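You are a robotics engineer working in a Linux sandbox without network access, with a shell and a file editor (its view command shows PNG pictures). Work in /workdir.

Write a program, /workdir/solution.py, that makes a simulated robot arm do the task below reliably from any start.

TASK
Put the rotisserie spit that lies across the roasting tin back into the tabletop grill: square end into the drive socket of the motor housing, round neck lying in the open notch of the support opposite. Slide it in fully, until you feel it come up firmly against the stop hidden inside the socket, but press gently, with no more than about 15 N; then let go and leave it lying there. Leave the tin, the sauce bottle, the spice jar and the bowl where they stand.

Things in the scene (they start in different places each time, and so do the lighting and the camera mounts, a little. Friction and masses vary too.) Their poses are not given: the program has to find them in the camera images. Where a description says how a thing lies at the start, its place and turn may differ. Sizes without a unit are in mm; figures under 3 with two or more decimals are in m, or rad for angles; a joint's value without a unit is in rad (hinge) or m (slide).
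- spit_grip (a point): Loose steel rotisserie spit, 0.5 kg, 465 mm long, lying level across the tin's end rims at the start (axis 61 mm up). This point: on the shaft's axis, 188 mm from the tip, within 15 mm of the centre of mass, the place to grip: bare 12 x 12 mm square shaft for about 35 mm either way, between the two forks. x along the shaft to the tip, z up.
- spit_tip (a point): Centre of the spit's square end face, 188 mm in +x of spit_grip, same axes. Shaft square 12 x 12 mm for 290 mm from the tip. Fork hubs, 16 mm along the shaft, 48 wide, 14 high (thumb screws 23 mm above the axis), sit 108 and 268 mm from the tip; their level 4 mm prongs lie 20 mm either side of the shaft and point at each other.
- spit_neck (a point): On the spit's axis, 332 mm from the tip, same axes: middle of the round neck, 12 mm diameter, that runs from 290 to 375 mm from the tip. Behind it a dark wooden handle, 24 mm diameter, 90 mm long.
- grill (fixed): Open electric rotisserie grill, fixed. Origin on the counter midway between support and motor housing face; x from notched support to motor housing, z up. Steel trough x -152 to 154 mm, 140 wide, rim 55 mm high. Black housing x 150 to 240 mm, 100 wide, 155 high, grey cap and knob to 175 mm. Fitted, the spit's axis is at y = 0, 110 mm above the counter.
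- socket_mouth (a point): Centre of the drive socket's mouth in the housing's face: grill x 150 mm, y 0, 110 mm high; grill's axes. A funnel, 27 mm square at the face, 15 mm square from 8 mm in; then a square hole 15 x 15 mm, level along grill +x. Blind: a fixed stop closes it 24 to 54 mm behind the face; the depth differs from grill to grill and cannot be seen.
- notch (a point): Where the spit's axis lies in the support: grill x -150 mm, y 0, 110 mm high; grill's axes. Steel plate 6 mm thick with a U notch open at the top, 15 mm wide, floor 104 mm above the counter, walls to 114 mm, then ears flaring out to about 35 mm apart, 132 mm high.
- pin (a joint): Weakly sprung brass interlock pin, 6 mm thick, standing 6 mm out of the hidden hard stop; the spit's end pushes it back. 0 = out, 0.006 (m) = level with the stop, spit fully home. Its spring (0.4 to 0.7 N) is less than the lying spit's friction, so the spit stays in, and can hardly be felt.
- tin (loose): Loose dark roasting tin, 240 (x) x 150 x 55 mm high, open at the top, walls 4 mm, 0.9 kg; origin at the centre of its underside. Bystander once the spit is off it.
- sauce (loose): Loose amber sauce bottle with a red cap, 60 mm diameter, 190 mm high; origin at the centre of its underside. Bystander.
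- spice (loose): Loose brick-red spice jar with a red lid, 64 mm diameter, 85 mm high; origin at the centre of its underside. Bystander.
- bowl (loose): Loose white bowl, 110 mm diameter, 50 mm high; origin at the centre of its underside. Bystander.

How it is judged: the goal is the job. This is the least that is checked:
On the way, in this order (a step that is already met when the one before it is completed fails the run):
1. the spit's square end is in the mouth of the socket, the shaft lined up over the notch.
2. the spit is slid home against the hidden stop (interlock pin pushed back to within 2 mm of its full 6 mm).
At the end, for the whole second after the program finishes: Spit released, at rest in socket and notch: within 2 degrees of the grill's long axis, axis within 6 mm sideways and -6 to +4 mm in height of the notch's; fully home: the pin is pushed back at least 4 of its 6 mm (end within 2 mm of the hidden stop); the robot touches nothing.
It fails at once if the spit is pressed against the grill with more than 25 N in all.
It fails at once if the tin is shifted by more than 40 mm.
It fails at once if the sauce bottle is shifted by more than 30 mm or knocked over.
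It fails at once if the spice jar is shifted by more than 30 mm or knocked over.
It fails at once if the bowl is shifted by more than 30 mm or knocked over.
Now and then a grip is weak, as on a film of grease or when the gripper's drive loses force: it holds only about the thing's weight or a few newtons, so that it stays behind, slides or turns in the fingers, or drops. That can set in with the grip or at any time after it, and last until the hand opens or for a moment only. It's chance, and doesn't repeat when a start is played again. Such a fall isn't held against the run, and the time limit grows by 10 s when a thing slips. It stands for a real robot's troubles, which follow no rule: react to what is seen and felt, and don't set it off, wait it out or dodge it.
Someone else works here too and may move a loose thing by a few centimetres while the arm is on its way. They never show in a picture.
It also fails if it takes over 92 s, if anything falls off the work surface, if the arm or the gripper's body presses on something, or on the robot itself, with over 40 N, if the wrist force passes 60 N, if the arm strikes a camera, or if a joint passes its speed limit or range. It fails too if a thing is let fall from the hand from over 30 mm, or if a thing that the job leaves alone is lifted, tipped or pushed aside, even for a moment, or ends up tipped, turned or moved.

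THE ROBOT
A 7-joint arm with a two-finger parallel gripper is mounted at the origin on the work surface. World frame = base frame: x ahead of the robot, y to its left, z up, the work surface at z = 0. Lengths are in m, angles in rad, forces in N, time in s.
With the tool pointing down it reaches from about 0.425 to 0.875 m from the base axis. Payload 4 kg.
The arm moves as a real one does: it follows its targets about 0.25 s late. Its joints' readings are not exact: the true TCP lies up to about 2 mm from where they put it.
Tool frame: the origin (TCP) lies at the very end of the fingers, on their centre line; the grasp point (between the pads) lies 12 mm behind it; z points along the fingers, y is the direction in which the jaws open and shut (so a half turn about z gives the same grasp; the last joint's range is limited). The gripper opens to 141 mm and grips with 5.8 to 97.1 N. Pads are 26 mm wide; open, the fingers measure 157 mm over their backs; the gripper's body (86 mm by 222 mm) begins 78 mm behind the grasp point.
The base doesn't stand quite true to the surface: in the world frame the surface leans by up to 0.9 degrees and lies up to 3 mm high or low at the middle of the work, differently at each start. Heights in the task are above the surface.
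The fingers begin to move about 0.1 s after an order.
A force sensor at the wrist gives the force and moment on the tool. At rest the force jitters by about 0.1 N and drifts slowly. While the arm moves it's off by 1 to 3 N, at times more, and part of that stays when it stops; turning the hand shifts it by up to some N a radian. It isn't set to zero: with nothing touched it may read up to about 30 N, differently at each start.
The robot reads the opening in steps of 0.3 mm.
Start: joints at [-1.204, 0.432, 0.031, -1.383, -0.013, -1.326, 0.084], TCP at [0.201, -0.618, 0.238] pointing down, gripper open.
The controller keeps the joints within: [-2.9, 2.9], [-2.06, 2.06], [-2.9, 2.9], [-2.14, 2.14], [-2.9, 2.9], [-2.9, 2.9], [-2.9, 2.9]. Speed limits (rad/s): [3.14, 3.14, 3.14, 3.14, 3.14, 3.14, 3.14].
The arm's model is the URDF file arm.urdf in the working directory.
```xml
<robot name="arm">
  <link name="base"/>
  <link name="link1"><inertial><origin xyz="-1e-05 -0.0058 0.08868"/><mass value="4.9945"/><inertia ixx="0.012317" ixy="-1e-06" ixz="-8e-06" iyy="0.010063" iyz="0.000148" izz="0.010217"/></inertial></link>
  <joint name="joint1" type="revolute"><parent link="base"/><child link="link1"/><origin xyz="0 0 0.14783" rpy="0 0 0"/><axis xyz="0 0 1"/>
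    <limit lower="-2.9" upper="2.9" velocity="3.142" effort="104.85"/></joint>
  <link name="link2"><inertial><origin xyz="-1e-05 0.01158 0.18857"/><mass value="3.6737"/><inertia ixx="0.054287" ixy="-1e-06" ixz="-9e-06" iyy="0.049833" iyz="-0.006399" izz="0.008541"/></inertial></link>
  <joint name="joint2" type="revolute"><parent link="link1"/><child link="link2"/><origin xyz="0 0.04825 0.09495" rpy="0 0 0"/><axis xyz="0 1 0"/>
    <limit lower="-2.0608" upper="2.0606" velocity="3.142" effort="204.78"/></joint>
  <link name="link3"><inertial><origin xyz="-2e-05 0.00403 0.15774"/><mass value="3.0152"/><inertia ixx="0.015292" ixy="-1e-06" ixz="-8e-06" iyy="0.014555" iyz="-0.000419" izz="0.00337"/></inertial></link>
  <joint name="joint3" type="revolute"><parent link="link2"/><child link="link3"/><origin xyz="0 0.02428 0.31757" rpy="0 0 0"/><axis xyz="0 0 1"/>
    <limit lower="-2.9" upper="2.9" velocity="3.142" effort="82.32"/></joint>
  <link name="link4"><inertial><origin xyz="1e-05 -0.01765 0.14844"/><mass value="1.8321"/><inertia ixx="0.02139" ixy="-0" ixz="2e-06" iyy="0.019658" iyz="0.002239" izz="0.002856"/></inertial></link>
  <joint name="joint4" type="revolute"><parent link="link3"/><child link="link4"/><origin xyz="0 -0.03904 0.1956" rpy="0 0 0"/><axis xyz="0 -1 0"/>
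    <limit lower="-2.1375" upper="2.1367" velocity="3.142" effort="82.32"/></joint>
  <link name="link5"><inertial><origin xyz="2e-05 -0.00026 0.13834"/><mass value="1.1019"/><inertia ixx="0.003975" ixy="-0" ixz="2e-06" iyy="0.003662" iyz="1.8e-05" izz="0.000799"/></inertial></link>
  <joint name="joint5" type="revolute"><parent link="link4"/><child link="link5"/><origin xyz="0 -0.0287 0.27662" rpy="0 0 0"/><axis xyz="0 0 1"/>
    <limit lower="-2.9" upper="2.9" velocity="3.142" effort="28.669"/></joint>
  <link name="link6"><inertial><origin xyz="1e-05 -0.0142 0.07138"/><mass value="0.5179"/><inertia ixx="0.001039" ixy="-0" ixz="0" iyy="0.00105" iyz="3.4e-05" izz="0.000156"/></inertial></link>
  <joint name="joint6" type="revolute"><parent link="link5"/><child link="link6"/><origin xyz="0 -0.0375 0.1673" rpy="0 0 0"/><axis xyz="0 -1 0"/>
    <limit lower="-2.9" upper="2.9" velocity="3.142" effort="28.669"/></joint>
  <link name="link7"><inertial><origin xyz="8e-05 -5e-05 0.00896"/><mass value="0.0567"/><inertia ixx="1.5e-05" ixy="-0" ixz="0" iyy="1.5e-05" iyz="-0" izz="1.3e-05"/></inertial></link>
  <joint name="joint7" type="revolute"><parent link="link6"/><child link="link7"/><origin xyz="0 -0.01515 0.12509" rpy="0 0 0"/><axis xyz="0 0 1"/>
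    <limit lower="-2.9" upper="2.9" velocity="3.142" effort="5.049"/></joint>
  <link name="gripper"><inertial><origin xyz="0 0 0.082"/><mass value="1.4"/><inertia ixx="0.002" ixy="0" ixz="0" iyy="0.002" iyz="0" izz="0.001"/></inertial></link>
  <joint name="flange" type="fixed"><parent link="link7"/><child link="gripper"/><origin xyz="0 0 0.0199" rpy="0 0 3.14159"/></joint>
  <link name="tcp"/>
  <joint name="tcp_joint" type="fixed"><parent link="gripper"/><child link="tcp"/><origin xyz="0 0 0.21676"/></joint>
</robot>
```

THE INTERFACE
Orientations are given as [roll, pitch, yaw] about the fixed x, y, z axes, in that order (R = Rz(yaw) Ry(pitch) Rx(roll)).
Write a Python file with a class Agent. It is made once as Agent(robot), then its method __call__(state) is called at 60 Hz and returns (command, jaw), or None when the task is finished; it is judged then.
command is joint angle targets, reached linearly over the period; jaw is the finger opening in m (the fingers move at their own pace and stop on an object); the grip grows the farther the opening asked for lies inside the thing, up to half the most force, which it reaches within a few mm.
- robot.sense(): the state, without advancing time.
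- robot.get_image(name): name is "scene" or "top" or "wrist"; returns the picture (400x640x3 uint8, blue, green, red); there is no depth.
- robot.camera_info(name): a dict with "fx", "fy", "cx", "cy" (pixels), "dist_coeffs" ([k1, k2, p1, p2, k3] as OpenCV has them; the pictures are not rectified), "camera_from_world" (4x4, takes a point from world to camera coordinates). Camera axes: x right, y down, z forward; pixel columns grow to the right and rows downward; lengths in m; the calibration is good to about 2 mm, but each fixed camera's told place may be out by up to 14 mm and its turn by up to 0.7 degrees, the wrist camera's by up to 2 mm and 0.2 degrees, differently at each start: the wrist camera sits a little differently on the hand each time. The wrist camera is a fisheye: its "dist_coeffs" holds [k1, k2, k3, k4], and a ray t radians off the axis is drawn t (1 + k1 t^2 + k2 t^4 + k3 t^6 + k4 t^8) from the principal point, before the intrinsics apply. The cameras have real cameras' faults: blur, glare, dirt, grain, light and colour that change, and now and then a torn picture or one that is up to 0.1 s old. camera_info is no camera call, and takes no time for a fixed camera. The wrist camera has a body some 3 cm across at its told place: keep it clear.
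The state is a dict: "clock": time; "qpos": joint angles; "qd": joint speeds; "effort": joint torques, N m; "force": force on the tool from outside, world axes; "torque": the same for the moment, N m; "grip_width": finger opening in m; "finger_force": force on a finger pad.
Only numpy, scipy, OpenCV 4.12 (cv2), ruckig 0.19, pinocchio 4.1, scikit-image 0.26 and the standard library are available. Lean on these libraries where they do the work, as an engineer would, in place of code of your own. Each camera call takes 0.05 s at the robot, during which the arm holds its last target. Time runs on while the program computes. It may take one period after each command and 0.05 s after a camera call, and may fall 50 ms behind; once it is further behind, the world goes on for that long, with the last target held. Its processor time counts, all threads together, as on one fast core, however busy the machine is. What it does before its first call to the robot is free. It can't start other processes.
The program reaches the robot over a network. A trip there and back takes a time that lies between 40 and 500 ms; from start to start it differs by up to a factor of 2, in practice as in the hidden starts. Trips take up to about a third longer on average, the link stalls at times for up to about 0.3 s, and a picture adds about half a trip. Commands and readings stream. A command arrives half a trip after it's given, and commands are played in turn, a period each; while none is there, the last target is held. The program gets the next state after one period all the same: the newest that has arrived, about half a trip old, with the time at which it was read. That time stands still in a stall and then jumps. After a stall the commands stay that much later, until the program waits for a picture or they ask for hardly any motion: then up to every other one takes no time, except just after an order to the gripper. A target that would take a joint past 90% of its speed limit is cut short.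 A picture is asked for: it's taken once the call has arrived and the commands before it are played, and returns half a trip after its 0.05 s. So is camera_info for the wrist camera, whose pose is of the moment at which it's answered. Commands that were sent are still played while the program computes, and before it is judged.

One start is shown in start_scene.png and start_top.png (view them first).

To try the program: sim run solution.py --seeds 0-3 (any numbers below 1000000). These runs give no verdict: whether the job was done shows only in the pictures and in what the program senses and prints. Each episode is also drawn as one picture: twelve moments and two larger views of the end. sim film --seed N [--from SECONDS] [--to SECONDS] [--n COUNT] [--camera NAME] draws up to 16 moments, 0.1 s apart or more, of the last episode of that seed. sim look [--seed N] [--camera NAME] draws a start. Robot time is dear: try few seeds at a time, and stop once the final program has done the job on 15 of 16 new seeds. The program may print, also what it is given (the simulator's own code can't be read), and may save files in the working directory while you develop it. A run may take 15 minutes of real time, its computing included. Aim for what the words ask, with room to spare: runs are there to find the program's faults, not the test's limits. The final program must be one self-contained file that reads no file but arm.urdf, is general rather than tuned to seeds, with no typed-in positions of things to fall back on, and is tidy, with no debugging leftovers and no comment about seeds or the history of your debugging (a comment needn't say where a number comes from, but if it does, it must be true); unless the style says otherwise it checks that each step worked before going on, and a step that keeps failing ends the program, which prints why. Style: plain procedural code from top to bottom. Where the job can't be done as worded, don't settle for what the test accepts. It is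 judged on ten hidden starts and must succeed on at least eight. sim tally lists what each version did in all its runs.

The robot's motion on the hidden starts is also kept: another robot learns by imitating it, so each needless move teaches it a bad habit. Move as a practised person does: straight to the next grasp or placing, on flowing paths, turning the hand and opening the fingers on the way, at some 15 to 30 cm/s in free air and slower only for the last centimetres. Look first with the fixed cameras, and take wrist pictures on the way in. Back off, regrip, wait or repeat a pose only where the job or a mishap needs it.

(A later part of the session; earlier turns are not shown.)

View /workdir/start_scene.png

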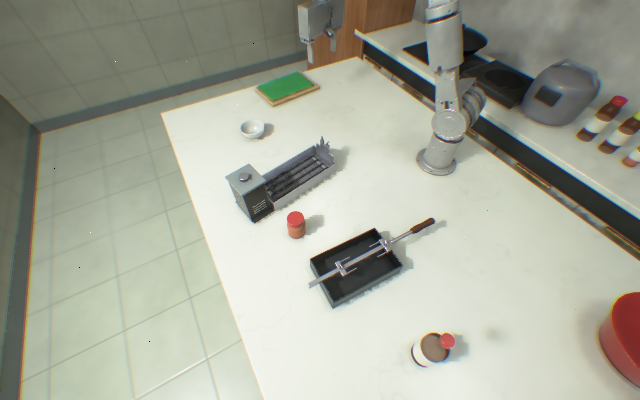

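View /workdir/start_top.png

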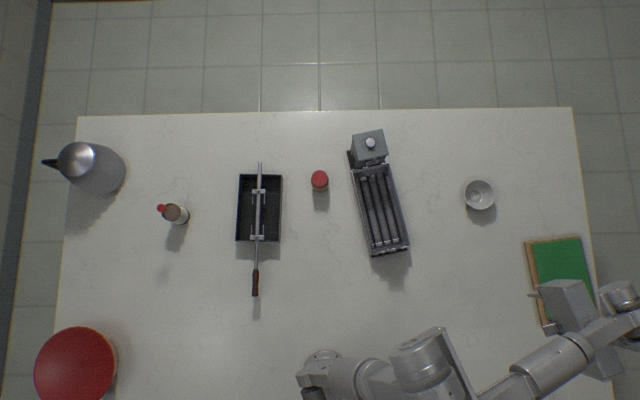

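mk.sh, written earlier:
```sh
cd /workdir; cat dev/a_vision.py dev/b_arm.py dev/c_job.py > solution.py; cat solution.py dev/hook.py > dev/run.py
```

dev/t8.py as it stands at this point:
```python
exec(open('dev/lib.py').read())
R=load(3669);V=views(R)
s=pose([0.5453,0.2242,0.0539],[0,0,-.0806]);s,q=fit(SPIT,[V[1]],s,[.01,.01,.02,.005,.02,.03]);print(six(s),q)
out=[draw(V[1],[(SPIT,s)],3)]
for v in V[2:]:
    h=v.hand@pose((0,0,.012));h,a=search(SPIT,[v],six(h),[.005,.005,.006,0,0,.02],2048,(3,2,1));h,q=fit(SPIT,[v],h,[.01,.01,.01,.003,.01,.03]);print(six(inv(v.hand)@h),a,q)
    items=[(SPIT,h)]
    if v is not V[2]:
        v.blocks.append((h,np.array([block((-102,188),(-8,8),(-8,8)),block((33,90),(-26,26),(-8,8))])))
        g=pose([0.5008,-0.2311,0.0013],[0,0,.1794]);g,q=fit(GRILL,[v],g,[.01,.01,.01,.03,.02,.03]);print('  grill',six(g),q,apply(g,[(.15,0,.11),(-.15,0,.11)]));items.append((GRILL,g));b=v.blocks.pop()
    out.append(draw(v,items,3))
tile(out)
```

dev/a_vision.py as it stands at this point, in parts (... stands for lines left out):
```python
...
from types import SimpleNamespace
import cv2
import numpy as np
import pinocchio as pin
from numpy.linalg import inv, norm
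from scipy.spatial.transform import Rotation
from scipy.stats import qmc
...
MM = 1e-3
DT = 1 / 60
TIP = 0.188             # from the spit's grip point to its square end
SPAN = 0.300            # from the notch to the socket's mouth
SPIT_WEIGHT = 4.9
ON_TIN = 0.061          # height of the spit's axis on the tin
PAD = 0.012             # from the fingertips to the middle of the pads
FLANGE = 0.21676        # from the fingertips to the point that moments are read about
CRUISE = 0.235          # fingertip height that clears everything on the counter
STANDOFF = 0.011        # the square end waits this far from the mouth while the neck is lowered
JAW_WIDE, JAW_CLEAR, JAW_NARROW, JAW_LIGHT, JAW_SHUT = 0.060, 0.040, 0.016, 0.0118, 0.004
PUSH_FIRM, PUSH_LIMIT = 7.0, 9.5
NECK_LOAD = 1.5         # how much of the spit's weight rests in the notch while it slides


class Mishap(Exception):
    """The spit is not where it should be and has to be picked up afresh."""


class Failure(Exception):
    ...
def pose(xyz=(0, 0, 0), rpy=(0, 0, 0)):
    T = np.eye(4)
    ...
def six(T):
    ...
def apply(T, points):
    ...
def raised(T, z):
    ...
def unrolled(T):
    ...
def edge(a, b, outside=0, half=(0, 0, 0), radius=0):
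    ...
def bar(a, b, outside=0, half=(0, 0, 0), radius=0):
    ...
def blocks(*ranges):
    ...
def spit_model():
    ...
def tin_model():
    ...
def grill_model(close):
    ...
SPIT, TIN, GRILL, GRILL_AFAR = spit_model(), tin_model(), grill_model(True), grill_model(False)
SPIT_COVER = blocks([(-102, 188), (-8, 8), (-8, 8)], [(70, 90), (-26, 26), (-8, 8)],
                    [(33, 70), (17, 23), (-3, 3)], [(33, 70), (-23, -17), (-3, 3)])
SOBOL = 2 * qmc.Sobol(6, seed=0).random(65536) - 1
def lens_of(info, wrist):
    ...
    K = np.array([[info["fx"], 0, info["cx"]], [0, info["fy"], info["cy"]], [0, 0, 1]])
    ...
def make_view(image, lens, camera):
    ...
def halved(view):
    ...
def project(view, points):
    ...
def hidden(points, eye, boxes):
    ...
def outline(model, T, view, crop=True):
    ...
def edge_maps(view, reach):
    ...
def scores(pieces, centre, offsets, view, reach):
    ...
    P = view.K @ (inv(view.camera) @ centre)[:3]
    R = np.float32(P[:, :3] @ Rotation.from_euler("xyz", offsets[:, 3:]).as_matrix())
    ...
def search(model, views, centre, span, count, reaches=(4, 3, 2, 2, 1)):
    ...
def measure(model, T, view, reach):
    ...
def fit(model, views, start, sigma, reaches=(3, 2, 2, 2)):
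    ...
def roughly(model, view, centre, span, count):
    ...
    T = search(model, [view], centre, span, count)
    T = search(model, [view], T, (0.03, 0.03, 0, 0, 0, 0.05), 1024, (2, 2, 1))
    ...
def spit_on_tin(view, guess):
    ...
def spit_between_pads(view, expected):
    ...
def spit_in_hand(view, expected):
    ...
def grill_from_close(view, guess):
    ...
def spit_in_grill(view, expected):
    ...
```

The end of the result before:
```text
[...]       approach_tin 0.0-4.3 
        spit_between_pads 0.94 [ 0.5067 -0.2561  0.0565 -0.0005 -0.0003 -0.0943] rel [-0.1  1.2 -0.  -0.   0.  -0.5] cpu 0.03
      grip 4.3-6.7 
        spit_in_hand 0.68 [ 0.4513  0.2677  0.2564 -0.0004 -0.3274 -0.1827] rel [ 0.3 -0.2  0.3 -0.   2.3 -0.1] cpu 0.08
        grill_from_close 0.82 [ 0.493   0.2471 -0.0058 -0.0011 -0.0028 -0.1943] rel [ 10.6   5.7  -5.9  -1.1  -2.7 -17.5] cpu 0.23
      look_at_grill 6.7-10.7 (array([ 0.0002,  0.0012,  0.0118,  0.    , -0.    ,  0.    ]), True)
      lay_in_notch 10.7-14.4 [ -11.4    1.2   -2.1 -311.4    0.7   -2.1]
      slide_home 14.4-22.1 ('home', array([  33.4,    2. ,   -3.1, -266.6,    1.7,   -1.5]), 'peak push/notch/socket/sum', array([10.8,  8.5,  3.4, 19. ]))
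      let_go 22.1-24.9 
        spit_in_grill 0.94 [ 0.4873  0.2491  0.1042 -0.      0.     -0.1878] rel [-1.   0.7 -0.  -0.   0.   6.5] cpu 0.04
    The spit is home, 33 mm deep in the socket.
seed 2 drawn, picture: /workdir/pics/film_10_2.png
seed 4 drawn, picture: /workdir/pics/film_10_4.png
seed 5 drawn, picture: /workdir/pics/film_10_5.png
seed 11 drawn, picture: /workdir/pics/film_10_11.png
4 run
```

```bash
cd /workdir; sed -i 's/PUSH_FIRM, PUSH_LIMIT = 7.0, 9.5/PUSH_FIRM, PUSH_LIMIT = 6.0, 8.5/; s/^NECK_LOAD = 1.5 /NECK_LOAD = 1.0 /' dev/a_vision.py; sh dev/mk.sh
cat > dev/hook_rel.py <<'E'

_lg=let_go
def let_go(arm):
    wrist_view(arm)
    arm.held=None
    for arm.jaw in np.linspace(0.011, 0.0128, 36):
        yield from step(arm)
    arm.jaw=JAW_CLEAR
    yield from wait(arm,1.0)
    wrist_view(arm)
    yield from move(arm, (arm.target @ pose((0, 0, 0.1)), 0.2))
    yield from settle(arm)
E
cat dev/run.py dev/hook_rel.py > dev/run_rel.py; sim run dev/run_rel.py --seeds 4,6 | grep -v roughly
python -c "
exec(open('dev/lib.py').read())
for n,k in ((9715,3),(6521,2)):
    V=views(load(n));v=V[k];t,q=fit(TIN,[v],v.hand@pose((.0217,-.0024,.012),(0,0,.006)),[.003,.005,.005,.003,.003,.02],(6,4,3,2,2));print(six(inv(v.hand)@t),q,six(v.hand))
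table(load(9715),12.5,14.6,6);table(load(6521),12.6,14.8,6);table(load(6521),21.5,24.2,5)
"
```

```text
seed 4: ran (30.57 s, 0.62 s of it while the program computed)
  peaks (forces smoothed over 0.04 s; joint_speed as a share of its limit): {'wrist_N': 11.26, 'joint_speed': 0.23}
  printed:
    /workdir/data/run_217025576.pkl
        spit_on_tin 0.98 [ 0.5058 -0.273   0.0609 -0.      0.     -0.1707] rel [12.8 -1.  -0.   0.   0.   7.2] cpu 0.13
      approach_tin 0.0-4.3 
        spit_between_pads 0.88 [ 0.5065 -0.2718  0.0609 -0.0004 -0.0005 -0.166 ] rel [ 0.6  1.6 -0.   0.   0.   5.6] cpu 0.02
      grip 4.3-6.8 
        spit_in_hand 0.63 [ 0.5352  0.2941  0.2561 -0.0022 -0.3259 -0.1718] rel [ 0.8  0.  -0.6 -0.1  3.9 -0. ] cpu 0.08
        grill_from_close 0.89 [ 0.5726  0.2679  0.0008  0.0013  0.0011 -0.1663] rel [ 6.9  2.4  0.8  1.3  1.2 11.2] cpu 0.27
      look_at_grill 6.8-11.3 (array([ 0.0012,  0.0016,  0.0119,  0.    , -0.    ,  0.    ]), True)
      lay_in_notch 11.3-15.2 [ -11.    -0.    -2.8 -311.    -0.    -2.8]
      slide_home 15.2-24.8 ('home', array([  51. ,   -0.1,   -4.9, -249. ,   -0.3,   -3.1]), 'peak push/notch/socket/sum', array([ 9.5,  7.9,  2.1, 14.3]))
        spit_in_grill 0.88 [ 0.5838  0.2657  0.1107  0.      0.     -0.1651] rel [-1.7 -0.2 -0.   0.   0.   1.3] cpu 0.04
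    The spit is home, 51 mm deep in the socket.
seed 6: ran (30.77 s, 0.63 s of it while the program computed)
  peaks (forces smoothed over 0.04 s; joint_speed as a share of its limit): {'wrist_N': 13.66, 'joint_speed': 0.25}
  printed:
    /workdir/data/run_217025596.pkl
        spit_on_tin 0.98 [ 0.5502 -0.236   0.0622  0.     -0.      0.0129] rel [-2.7  7.6  1.2  0.   0.  -8.1] cpu 0.16
      approach_tin 0.0-4.4 
        spit_between_pads 0.92 [ 0.5507 -0.2354  0.0622 -0.0005 -0.0009  0.0069] rel [ 0.5  1.1 -0.   0.  -0.  -5.2] cpu 0.03
      grip 4.4-6.8 
        spit_in_hand 0.67 [ 0.5327  0.2496  0.2559  0.0016 -0.329  -0.0488] rel [ 0.2  0.2 -0.4 -0.   0.7  0.1] cpu 0.06
        grill_from_close 0.88 [ 0.5629  0.2315  0.004   0.0029  0.0016 -0.0499] rel [-4.5  4.6  3.9  3.   1.7 -6.6] cpu 0.23
      look_at_grill 6.8-10.7 (array([ 0.0005,  0.0011,  0.0118,  0.    , -0.    ,  0.    ]), True)
      lay_in_notch 10.7-14.3 [ -11.    -0.1   -1.4 -311.    -0.1   -1.3]
      slide_home 14.3-25.1 ('home', array([  51.7,    0.3,   -4.4, -248.3,    0.1,   -1.5]), 'peak push/notch/socket/sum', array([10.1,  7.9,  3.1, 16.6]))
        spit_in_grill 0.81 [ 0.5757  0.2312  0.1139  0.0001  0.     -0.0546] rel [-1.   0.7 -0.1  0.1  0.  -4.7] cpu 0.04
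    The spit is home, 52 mm deep in the socket.
seed 4 drawn, picture: /workdir/pics/film_12_4.png
seed 6 drawn, picture: /workdir/pics/film_12_6.png
2 run
[ 0.0217 -0.0025  0.0138  0.     -0.0002  0.0062] 0.7211026334929753 [ 0.5431 -0.238   0.0398 -0.0007 -0.0002 -0.174 ]
[ 0.0217 -0.0024  0.0117 -0.      0.0001  0.0062] 0.6439660150756199 [ 0.5431 -0.2381  0.0419 -0.0008 -0.0004 -0.1751]
 12.57 [431.6 306.3 104.8] [-0.3  1.5 12. ] [ -0.4   0.5 -11.2] [ 0.131  0.011 -0.008] 4.0 11.8 48.5
 12.66 [431.6 306.3 103.8] [-0.1  1.  10.3] [ -0.3  -0.  -10.7] [ 0.086 -0.025 -0.004] 4.0 11.8 48.6
 12.77 [431.6 306.3 103.7] [-0.1  0.6  7. ] [ -0.3   0.4 -10.8] [ 0.092 -0.029 -0.019] 4.0 11.8 48.6
 12.86 [431.6 306.3 103.2] [-0.1  0.4  5. ] [ -0.5   0.5 -11. ] [ 0.101 -0.029 -0.01 ] 4.0 11.8 48.6
 12.97 [431.6 306.3 102.4] [-0.1  0.3  3.5] [ -0.3   0.1 -11. ] [ 0.09  -0.02  -0.014] 4.0 11.8 48.5
 13.07 [431.6 306.3 101.6] [-0.2  0.3  3.1] [ -0.3   0.1 -10.8] [ 0.104 -0.027 -0.012] 4.0 11.8 48.6
 13.18 [431.6 306.3 100.8] [-0.1  0.3  3.1] [ -0.4   0.1 -11.2] [ 0.094 -0.028 -0.01 ] 4.0 11.8 48.6
 13.28 [431.6 306.3 100. ] [-0.2  0.3  3.2] [ -0.4   0.5 -10.7] [ 0.103 -0.027 -0.014] 4.0 11.8 48.5
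 13.38 [431.6 306.3  99.2] [-0.2  0.3  3.3] [ -0.3   0.3 -11.1] [ 0.099 -0.027 -0.015] 4.0 11.8 48.5
 13.47 [431.6 306.3  98.4] [-0.2  0.3  3.3] [ -0.3   0.2 -11.1] [ 0.106 -0.031 -0.007] 4.0 11.8 48.5
 13.57 [431.6 306.3  97.6] [-0.1  0.2  3.3] [ -0.5   0.1 -11.1] [ 0.093 -0.028 -0.014] 4.0 11.8 48.5
 13.68 [431.6 306.3  96.8] [-0.1  0.2  3.3] [ -0.3   0.2 -10.9] [ 0.097 -0.023 -0.015] 4.0 11.8 48.6
 13.77 [431.6 306.3  96. ] [-0.1  0.2  3.4] [ -0.4   0.4 -11.3] [ 0.108 -0.02  -0.006] 4.0 11.8 48.6
 13.88 [431.6 306.3  95.2] [-0.1  0.2  3.3] [ -0.4   0.3 -11.1] [ 0.102 -0.024 -0.018] 4.0 11.8 48.6
 13.97 [431.7 306.3  97.8] [-0.2  0.2 -0. ] [-0.2  0.3 -9.3] [ 0.114  0.125 -0.009] 4.0 11.8 48.5
 14.07 [432.5 306.3  97.8] [-1.   0.1 -0.5] [ 0.3  0.3 -7.2] [ 0.137  0.21  -0.006] 4.0 11.8 48.6
 14.17 [433.3 306.3  97.9] [-1.8 -0.1 -1. ] [ 1.   0.3 -5.3] [ 0.137  0.268 -0.016] 4.0 11.8 48.6
 14.28 [434.1 306.3  98. ] [-2.7 -0.4 -1.3] [-0.2  0.3 -4.9] [ 0.168  0.524 -0.036] 4.0 11.8 48.6
 14.38 [434.9 306.3  98.2] [-3.5 -0.3 -1.5] [ 0.3  0.8 -4.8] [ 0.259  0.428 -0.07 ] 4.0 11.8 48.6
 14.47 [435.7 306.4  98.3] [-4.3 -0.4 -1.6] [-0.5  1.6 -5. ] [ 0.404  0.609 -0.124] 4.0 11.8 48.6
 14.57 [436.5 306.4  98.4] [-4.8 -0.9 -1.7] [-1.1  1.1 -5.2] [ 0.302  0.682 -0.082] 4.0 11.8 48.6
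 12.67 [432.  306.7 102.3] [-0.1  0.4  3.8] [ -0.6  -0.  -11.1] [ 0.098 -0.01  -0.007] 4.0 11.8 48.6
 12.78 [432.  306.7 101.6] [-0.2  0.4  3. ] [ -0.3   0.5 -11.1] [ 0.092 -0.011 -0.016] 4.0 11.8 48.5
 12.87 [432.  306.7 100.9] [-0.2  0.4  3. ] [ -0.6   0.5 -10.6] [ 0.103 -0.027  0.002] 4.0 11.8 48.6
 12.97 [432.  306.7 100.2] [-0.2  0.4  2.9] [ -0.6   0.2 -10.8] [ 0.102 -0.021 -0.016] 4.0 11.8 48.5
 13.08 [432.  306.7  99.5] [-0.2  0.4  2.8] [ -0.3   0.2 -11.2] [ 0.098 -0.024 -0.017] 4.0 11.8 48.6
 13.19 [432.  306.7  98.8] [-0.2  0.4  2.8] [ -0.4  -0.  -11.1] [ 0.096 -0.018 -0.025] 4.0 11.8 48.6
 13.28 [432.  306.8  98.1] [-0.2  0.3  2.8] [ -0.3   0.3 -11. ] [ 0.097 -0.023 -0.011] 4.0 11.8 48.6
 13.38 [432.  306.8  97.4] [-0.1  0.2  2.9] [ -0.4  -0.  -11. ] [ 0.09  -0.024 -0.006] 4.0 11.8 48.6
 13.48 [432.  306.8  96.7] [-0.1  0.1  2.9] [ -0.5   0.  -10.8] [ 0.106 -0.008 -0.008] 4.0 11.8 48.6
 13.58 [432.  306.8  96. ] [-0.1  0.   2.9] [ -0.6  -0.  -11. ] [ 0.104 -0.013 -0.018] 4.0 11.8 48.6
 13.68 [432.  306.8  95.3] [ 0.  -0.1  2.9] [ -0.3   0.1 -10.9] [ 0.101 -0.023 -0.008] 4.0 11.8 48.6
 13.78 [432.  306.8  94.6] [ 0.  -0.1  2.9] [ -0.3   0.2 -11.1] [ 0.106 -0.016 -0.013] 4.0 11.8 48.5
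 13.88 [432.  306.8  93.9] [ 0.1 -0.1  2.9] [ -0.4   0.4 -11.1] [ 0.105 -0.009  0.004] 4.0 11.8 48.6
 13.98 [432.  306.8  93.2] [ 0.1 -0.1  2.9] [ -0.3   0.3 -11.1] [ 0.104 -0.011 -0.003] 4.0 11.8 48.6
 14.08 [432.  306.8  92.5] [ 0.1 -0.1  3. ] [-0.4  0.3 -9.8] [ 0.111  0.112 -0.006] 4.0 11.8 48.5
 14.18 [432.8 306.8  95.4] [-0.6 -0.2 -0.3] [ 0.   0.4 -8.1] [ 0.128  0.176 -0.011] 4.0 11.8 48.5
 14.28 [433.7 306.8  95.5] [-1.6 -0.4 -0.9] [ 0.6  0.4 -6.4] [ 0.136  0.251 -0.018] 4.0 11.8 48.5
 14.38 [434.6 306.9  95.6] [-2.7 -0.7 -1.2] [ 0.2  0.2 -5.7] [ 0.109  0.346 -0.016] 4.0 11.8 48.6
 14.48 [435.5 306.9  95.7] [-3.6 -0.7 -1.3] [-0.2  0.5 -5.5] [ 0.18   0.403 -0.033] 4.0 11.8 48.6
 14.58 [436.3 306.9  95.8] [-4.4 -0.7 -1.4] [ 0.   1.2 -5.9] [ 0.314  0.387 -0.098] 4.0 11.8 48.6
 14.69 [436.8 307.   96. ] [-4.8 -0.8 -1.7] [-1.   1.2 -5.6] [ 0.294  0.669 -0.068] 4.0 11.8 48.6
 14.78 [437.4 307.   96.1] [-4.6 -1.  -1.6] [-1.4  0.3 -6.5] [ 0.119  0.619 -0.01 ] 4.0 11.8 48.5
 21.53 [489.8 307.   95.4] [-3.9 -0.1 -0.1] [-1.4  0.3 -9.5] [ 0.084  0.432 -0.026] 4.0 11.8 48.6
 21.62 [490.4 307.   95.4] [-3.8 -0.1 -0.1] [-1.6  0.3 -9.6] [ 0.079  0.433 -0.015] 4.0 11.8 48.6
 21.70 [491.  307.   95.4] [-3.9 -0.1 -0.1] [-1.6  0.  -9.2] [ 0.078  0.44  -0.021] 4.0 11.8 48.5
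 21.78 [491.5 307.   95.4] [-3.9 -0.1 -0.1] [-1.7  0.  -9.5] [ 0.077  0.451 -0.02 ] 4.0 11.8 48.5
 21.88 [492.1 307.   95.4] [-3.9 -0.1 -0.1] [-1.2 -0.2 -9.4] [ 0.071  0.466 -0.022] 4.0 11.8 48.5
 21.95 [492.6 307.   95.4] [-4.3 -0.1 -0.1] [-3.7  0.3 -8.4] [ 0.143  0.915 -0.027] 4.0 11.8 48.6
 22.03 [492.9 307.   95.4] [-4.6 -0.2 -0.3] [-5.3  0.4 -7.7] [ 0.154  1.268 -0.019] 4.0 11.8 48.6
 22.12 [493.1 307.   95.4] [-4.8 -0.2 -0.4] [-6.6  0.  -7. ] [ 0.097  1.557 -0.025] 4.0 11.8 48.6
 22.20 [493.2 307.   95.4] [-4.9 -0.2 -0.5] [-8.2  0.  -6. ] [ 0.081  1.818 -0.019] 4.0 11.8 48.6
 22.27 [493.2 307.   95.4] [-5.  -0.2 -0.5] [-9.4 -0.2 -4.7] [ 0.063  2.067 -0.016] 4.0 11.8 48.6
 22.37 [493.2 307.   95.4] [-4.9 -0.2 -0.5] [-10.7  -0.2  -3.9] [ 0.03   2.327 -0.032] 4.0 11.8 48.5
 22.44 [493.  307.   95.4] [-4.7 -0.2 -0.5] [-11.6  -0.7  -3.3] [ 0.013  2.499 -0.026] 4.0 11.8 48.5
 22.53 [492.1 307.   95.4] [-3.9 -0.2 -0.5] [-12.5  -0.6  -2.6] [-0.023  2.666 -0.027] 4.0 11.8 48.6
 22.60 [491.2 307.   95.4] [-3.  -0.2 -0.5] [-13.   -0.6  -2.3] [-0.029  2.74  -0.032] 4.0 11.8 48.6
 22.70 [490.4 307.   95.4] [-2.1 -0.2 -0.5] [-13.   -0.7  -2. ] [-0.049  2.751 -0.034] 4.0 11.8 48.5
 22.78 [489.8 307.   95.4] [-1.6 -0.2 -0.5] [-13.3  -0.7  -2.1] [-0.038  2.752 -0.033] 11.1 11.8 48.5
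 22.88 [489.8 307.   95.4] [-1.6 -0.2 -0.5] [-13.2  -0.5  -2.3] [-0.043  2.753 -0.044] 11.3 11.8 48.6
 22.95 [489.8 307.   95.4] [-1.6 -0.2 -0.5] [-12.9  -0.4  -2.1] [-0.034  2.748 -0.029] 11.6 11.8 48.5
 23.03 [489.8 307.   95.4] [-1.6 -0.2 -0.5] [-12.9  -0.7  -2.2] [-0.04   2.748 -0.014] 11.8 11.8 48.6
 23.12 [489.8 307.   95.4] [-1.6 -0.2 -0.5] [-12.8  -0.8  -2.3] [-0.081  2.696 -0.013] 12.1 11.8 26.0
 23.20 [489.8 307.   95.4] [-1.6 -0.2 -0.5] [-12.6  -0.7  -2.2] [-0.109  2.664 -0.019] 12.3 11.8 17.4
 23.28 [489.8 307.   95.4] [-1.6 -0.2 -0.5] [-12.6  -1.1  -2.2] [-0.124  2.643 -0.024] 12.6 12.0 8.5
 23.37 [489.8 307.   95.4] [ 0.4 -0.1 -0.4] [-1.7 -0.9 -6.3] [-0.179  0.257 -0.011] 40.0 12.0 0.7
 23.45 [489.8 307.   95.4] [ 2.8 -0.2 -0.2] [-0.6  0.3 -6.1] [ 0.183  0.071 -0.01 ] 40.0 12.3 0.3
 23.53 [489.8 307.   95.4] [ 3.1  0.  -0.1] [-0.  -0.3 -5.6] [ 0.013 -0.05  -0.004] 40.0 12.5 0.2
 23.62 [489.8 307.   95.4] [ 2.9  0.2 -0.2] [-0.2 -0.2 -5.6] [ 0.028 -0.056 -0.003] 40.0 12.8 0.1
 23.71 [489.8 307.   95.4] [ 2.4  0.5 -0.2] [-0.6  0.  -5.9] [ 0.089 -0.008 -0.006] 40.0 20.6 0.0
 23.78 [489.8 307.   95.4] [ 1.5  1.  -0.1] [-0.5 -0.  -5.5] [ 0.073  0.006 -0.017] 40.0 30.4 0.0
 23.87 [489.8 307.   95.5] [ 0.6  1.6 -0.2] [-0.7  0.5 -5.7] [ 0.136  0.035 -0.002] 40.0 38.2 0.0
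 23.95 [489.8 307.   97.3] [ 0.6  1.2 -1.9] [-0.6  0.  -5.6] [ 0.079 -0.011 -0.01 ] 40.0 39.7 0.0
 24.02 [489.8 307.  103.4] [ 0.4  1.1 -8. ] [-0.8  0.1 -5.8] [ 0.082  0.011 -0.005] 40.0 39.9 0.0
 24.12 [489.8 307.  115. ] [  0.4   1.  -19.5] [-0.3  0.2 -5.8] [ 0.077  0.008 -0.011] 40.0 39.9 0.0
 24.20 [489.7 307.  130.5] [  0.4   1.  -34.8] [-0.5  0.  -5.6] [ 0.077  0.008 -0.008] 40.0 39.9 0.0
```

```bash
cd /workdir; cat > dev/t13.py <<'E'
exec(open('dev/lib.py').read())
out=[]
for n,ks in ((9715,(3,4)),(6521,(2,3))):
    R=load(n);V=views(R)
    for k in ks:
        v=V[k];s,q=fit(SPIT,[v],v.hand@pose((0,.0015,.012)),[.005,.003,.02,.001,.001,.01],(4,3,3,3));print(n,k,six(inv(v.hand)@s),q)
        out.append(cv2.resize(R['pics'][k][1][:300,190:350],None,fx=3,fy=3))
tile(out)
for n,g,d in ((5576,[0.5726,0.2679,0.0008,0.0013,0.0011,-0.1663],.051),(5596,[0.5629,0.2315,0.004,0.0029,0.0016,-0.0499],.0517)):
    V=views(load(n));G=pose(g[:3],g[3:])
    for v in V[-3:]:
        s,q=spit_in_grill(v,G@pose((.15+d-.188,0,.11)));s1,q=fit(SPIT,[v],s,[.005,.003,.0005,.001,.001,.01],(3,3,3))
        v.covers.append((s,SPIT_COVER));G2,q2=fit(GRILL,[v],G,[.005,.003,.0005,.001,.001,.005],(6,4,3,2,2))
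        print(n,d,'%.4f %.4f %.4f'%(depth_of(s,socket_of(G)),depth_of(s,socket_of(G2)),depth_of(s1,socket_of(G2))),q,q2,six(v.hand))
E
python dev/t13.py
```

View /workdir/m.png

```text
9715 3 [ 0.0003  0.0019  0.0129 -0.     -0.     -0.0024] 0.7271111911509162
9715 4 [-0.0002  0.0014  0.0085  0.      0.      0.    ] 0.4966323842909789
6521 2 [-0.0003  0.0016  0.0133 -0.      0.     -0.0013] 0.7395777859967007
6521 3 [-0.      0.0026  0.0036  0.      0.     -0.001 ] 0.7756277839381032
5576 0.051 0.0493 0.0483 0.0480 0.47314285516289173 0.5494841828952138 [ 0.5839  0.264   0.0951 -0.004   0.006  -0.1658]
5576 0.051 0.0495 0.0485 0.0481 0.5250594561190778 0.551142507709218 [ 0.5879  0.2639  0.0957 -0.0007 -0.0033 -0.1628]
5576 0.051 0.0492 0.0481 0.0481 0.7183471559721128 0.784709373268642 [ 0.5854  0.2637  0.1959 -0.0002 -0.0018 -0.1679]
5596 0.0517 0.0515 0.0499 0.0504 0.5156371266145025 0.624919964932604 [ 0.576   0.2296  0.0996 -0.0035  0.0096 -0.0491]
5596 0.0517 0.0510 0.0495 0.0497 0.5250497193559606 0.6222413756120501 [ 0.5772  0.2297  0.1001 -0.0005  0.0013 -0.0493]
5596 0.0517 0.0506 0.0489 0.0490 0.7032793037111663 0.8254639053607601 [ 0.5775  0.2298  0.2    -0.0001  0.0007 -0.0493]
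```

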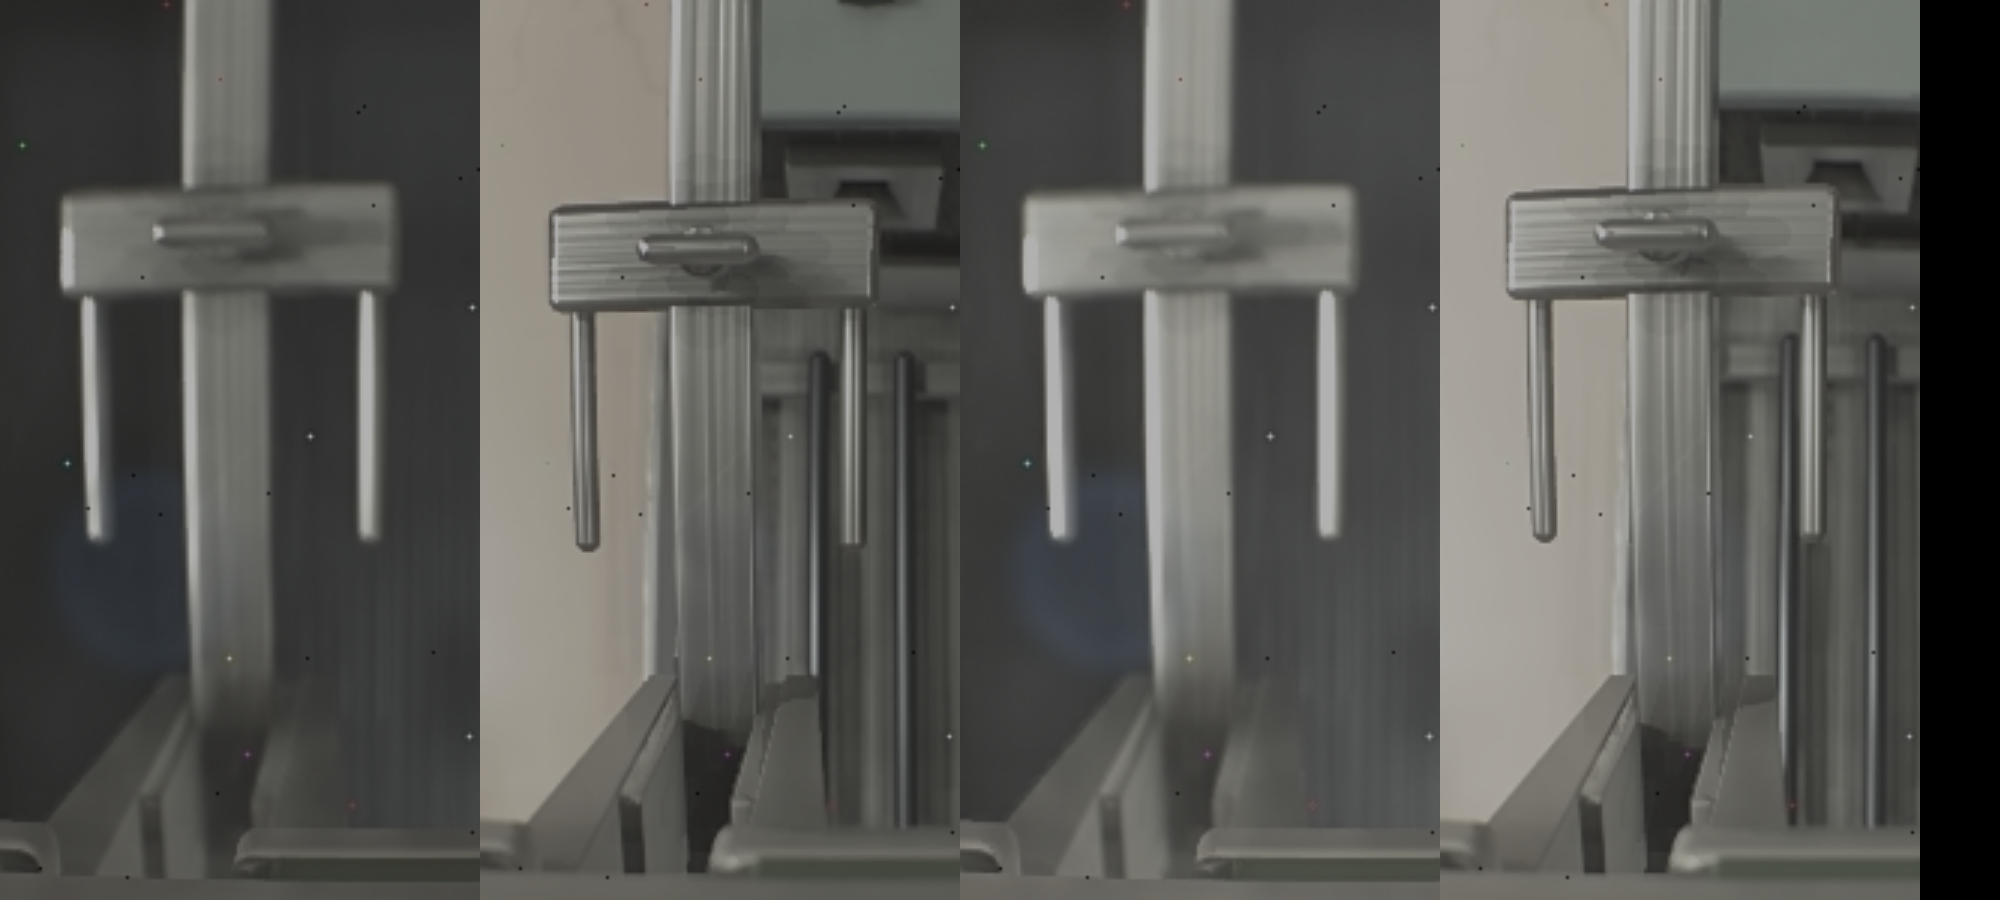

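```bash
cd /workdir; cat > dev/t14.py <<'E'
exec(open('dev/lib.py').read())
runs=[(9705,3),(9715,3),(9697,3),(6521,2),(6431,2),(6457,2),(6363,2),(5576,2),(5596,2)]
D=[(views(load(n))[k:k+2]) for n,k in runs]
def model(r,wp,tip,hx=7.6):
    edges = bar((-70, 0, 0), (70, 0, 0), half=(0, 5.6, 5.6))+bar((90, 0, 0), (186, 0, 0), half=(0, 5.6, 5.6))
    for s in (-1, 1):
        edges += bar((80 * s - 7, 0, 0), (80 * s + 7, 0, 0), half=(0, 23.6, 6))
        for y in (-1, 1):
            edges += wp*bar((80 * s, 8 * y, 0), (80 * s, 23 * y, 0), half=(hx, 0, 6))
            edges += wp*bar((38 * s, 20 * y, 0), (70 * s, 20 * y, 0), radius=r)
            edges += tip*edge((33.5*s,20*y+1.5*s,0),(33.5*s,20*y-1.5*s,0))
    return np.array(edges),SPIT[1]
for par in [(1.7,1,0),(2,2,0),(2,2,1),(1.8,2,1,7.8)]:
  for sz,sp in ((.01,.02),):
    m=model(*par);print(par)
    for g,l in D:
        s=search(m,[halved(g)],g.hand@pose((0,0,.012)),(.004,.006,0,0,0,.01),512,(2,2,1));s,q=fit(m,[halved(g)],s,(.01,.01,.0002,.001,.001,.005));held=inv(g.hand)@s
        e=l.hand@held;sig=(.005,.0003,sz,.002,sp,.001);h=halved(l)
        a,qa=fit(m,[h],e,sig);b=search(m,[h],e,(.03,0,.014,0,.5,0),8192,(3,2,2,1));b,qb=fit(m,[h],b,sig)
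        c=search(m,[h],e,(.008,0,.008,0,0,0),512,(2,1));c,qc=fit(m,[h],c,sig)
        f=lambda T:(six(inv(e)@T)[[0,2,4]]*1e3).round(1)
        print('  ',f(a),'%.2f'%qa,f(b),'%.2f'%qb,f(c),'%.2f'%qc)
E
python dev/t14.py
```

```text
(1.7, 1, 0)
   [-0.2  1.1 -2.5] 0.60 [   1.4   -7.4 -121.1] 0.75 [ 0.2  0.6 -4.5] 0.60
   [-0.6 -5.7 -1.9] 0.72 [  3.6  12.3 349. ] 0.63 [-2.5 -6.6 -2. ] 0.76
   [ 1.5 -1.  -3.9] 0.69 [  1.5  -2.3 -23.1] 0.69 [ 1.6 -1.2 -4.3] 0.69
   [-0.4 -3.3 -1.6] 0.66 [  2.2   4.3 192. ] 0.72 [-0.1 -7.5  2. ] 0.68
   [ 0.9 -1.   1.1] 0.58 [ 0.8  0.8 29.8] 0.58 [ 0.9 -1.2  1. ] 0.58
   [-0.  -0.4 -0.3] 0.74 [-0.  -0.   6.9] 0.74 [ 0.  -0.5 -0.6] 0.74
   [0.3 0.4 2.5] 0.68 [1.5 0.7 9.5] 0.74 [1.5 0.4 2.3] 0.71
   [ 0.8 -0.7  2.1] 0.65 [ 0.9  5.  85.9] 0.61 [ 0.8 -0.7  2.2] 0.65
   [ 0.2 -1.1 -0.8] 0.58 [  1.2  -7.5 -87.7] 0.69 [ 0.3 -1.3 -1.5] 0.58
(2, 2, 0)
   [-0.3  1.6 -0.6] 0.56 [  1.6  -4.2 -89.7] 0.68 [ 0.6  0.4 -6.4] 0.59
   [-0.8 -5.8 -4.5] 0.71 [  3.2   8.4 327.4] 0.63 [-2.5 -5.7 -1.9] 0.78
   [ 1.  -1.  -7.4] 0.68 [  2.1  -5.3 -84.3] 0.69 [ 1.1 -1.1 -7.8] 0.68
   [-0.4 -3.1  0.3] 0.62 [  2.8   7.1 223.8] 0.70 [-0.2 -5.3 -1.8] 0.61
   [ 1.1 -2.6  1.3] 0.71 [ 1.1 -1.5 20.8] 0.69 [ 1.1 -2.7  0.9] 0.71
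   [-0.1 -0.1  0.4] 0.70 [-0.  -0.9 -9. ] 0.68 [ 0.  -0.6 -1. ] 0.68
   [ 0.4 -0.5  2.6] 0.73 [ 1.6 -1.  -7.2] 0.78 [ 1.6 -0.5  2.1] 0.78
   [ 1.  -2.3  1.5] 0.72 [ 1.  -1.4 16.1] 0.72 [ 1.  -2.3  1.5] 0.72
   [ 0.4 -1.9 -1.2] 0.65 [  0.5  -4.  -35.7] 0.67 [ 0.4 -2.  -1.5] 0.65
(2, 2, 1)
   [-0.4  1.8 -1.2] 0.60 [  0.7  -3.1 -62.1] 0.72 [-0.5  2.  -0.5] 0.60
   [-1.  -6.  -6.4] 0.71 [ -0.1   2.2 196.1] 0.69 [-2.7 -5.9 -2.3] 0.70
   [ 1.7 -1.1 -5.5] 0.65 [  1.5  -4.4 -61. ] 0.70 [ 1.7 -1.2 -5.6] 0.65
   [-0.3 -3.3 -1. ] 0.58 [  1.4  -1.1 137.6] 0.64 [  0.1 -11.    3.8] 0.64
   [ 1.1 -3.   0.3] 0.71 [ 1.1 -1.8 20.3] 0.67 [ 1.2 -3.1 -0.2] 0.71
   [-0.1 -0.   0.4] 0.66 [  3.9  11.4 273.2] 0.55 [ 1.5 -9.4 -1. ] 0.57
   [ 1.7 -0.7  1.8] 0.76 [  2.1  -5.1 -73. ] 0.77 [ 1.7 -0.8  1.6] 0.76
   [ 1.1 -3.2  0.1] 0.68 [ 1.2 -3.1  4.1] 0.68 [ 1.1 -3.3 -0.3] 0.68
   [ 0.5 -2.  -1.4] 0.62 [  0.9  -6.4 -72.6] 0.66 [ 0.5 -2.  -1.4] 0.62
(1.8, 2, 1, 7.8)
   [-0.4  1.6 -2.5] 0.65 [ -0.3  -1.  -40.8] 0.67 [-0.4  1.4 -2.2] 0.62
   [ 0.1 -4.7 -0.4] 0.69 [  1.8   5.6 264.2] 0.71 [-2.  -7.8 -1.7] 0.65
   [ 1.8 -1.  -5.6] 0.67 [  2.1  -5.4 -81. ] 0.71 [ 2.5 -0.6 -2. ] 0.64
   [-0.5 -7.7  2.7] 0.71 [ -0.3  -2.  115.7] 0.74 [-1.  -9.4  5.1] 0.75
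   [-0.  -2.3  0.8] 0.60 [-0.1 -2.7 -4.3] 0.64 [-0.1 -2.3  0.6] 0.60
   [-0.2 -2.4  0. ] 0.68 [ 0.8 -9.4 -7.6] 0.62 [ 0.7 -8.7 -1.9] 0.71
   [0.1 0.2 2.7] 0.65 [  1.7  -1.9 -29.5] 0.72 [ 1.8 -0.2  0.9] 0.76
   [-0.  -2.5  0.3] 0.59 [-0.  -2.9 -4.3] 0.62 [-0.  -2.6 -0.1] 0.60
   [-0.  -1.2 -1.2] 0.62 [  1.   -7.7 -98.6] 0.70 [-0.  -1.2 -1.2] 0.62
```

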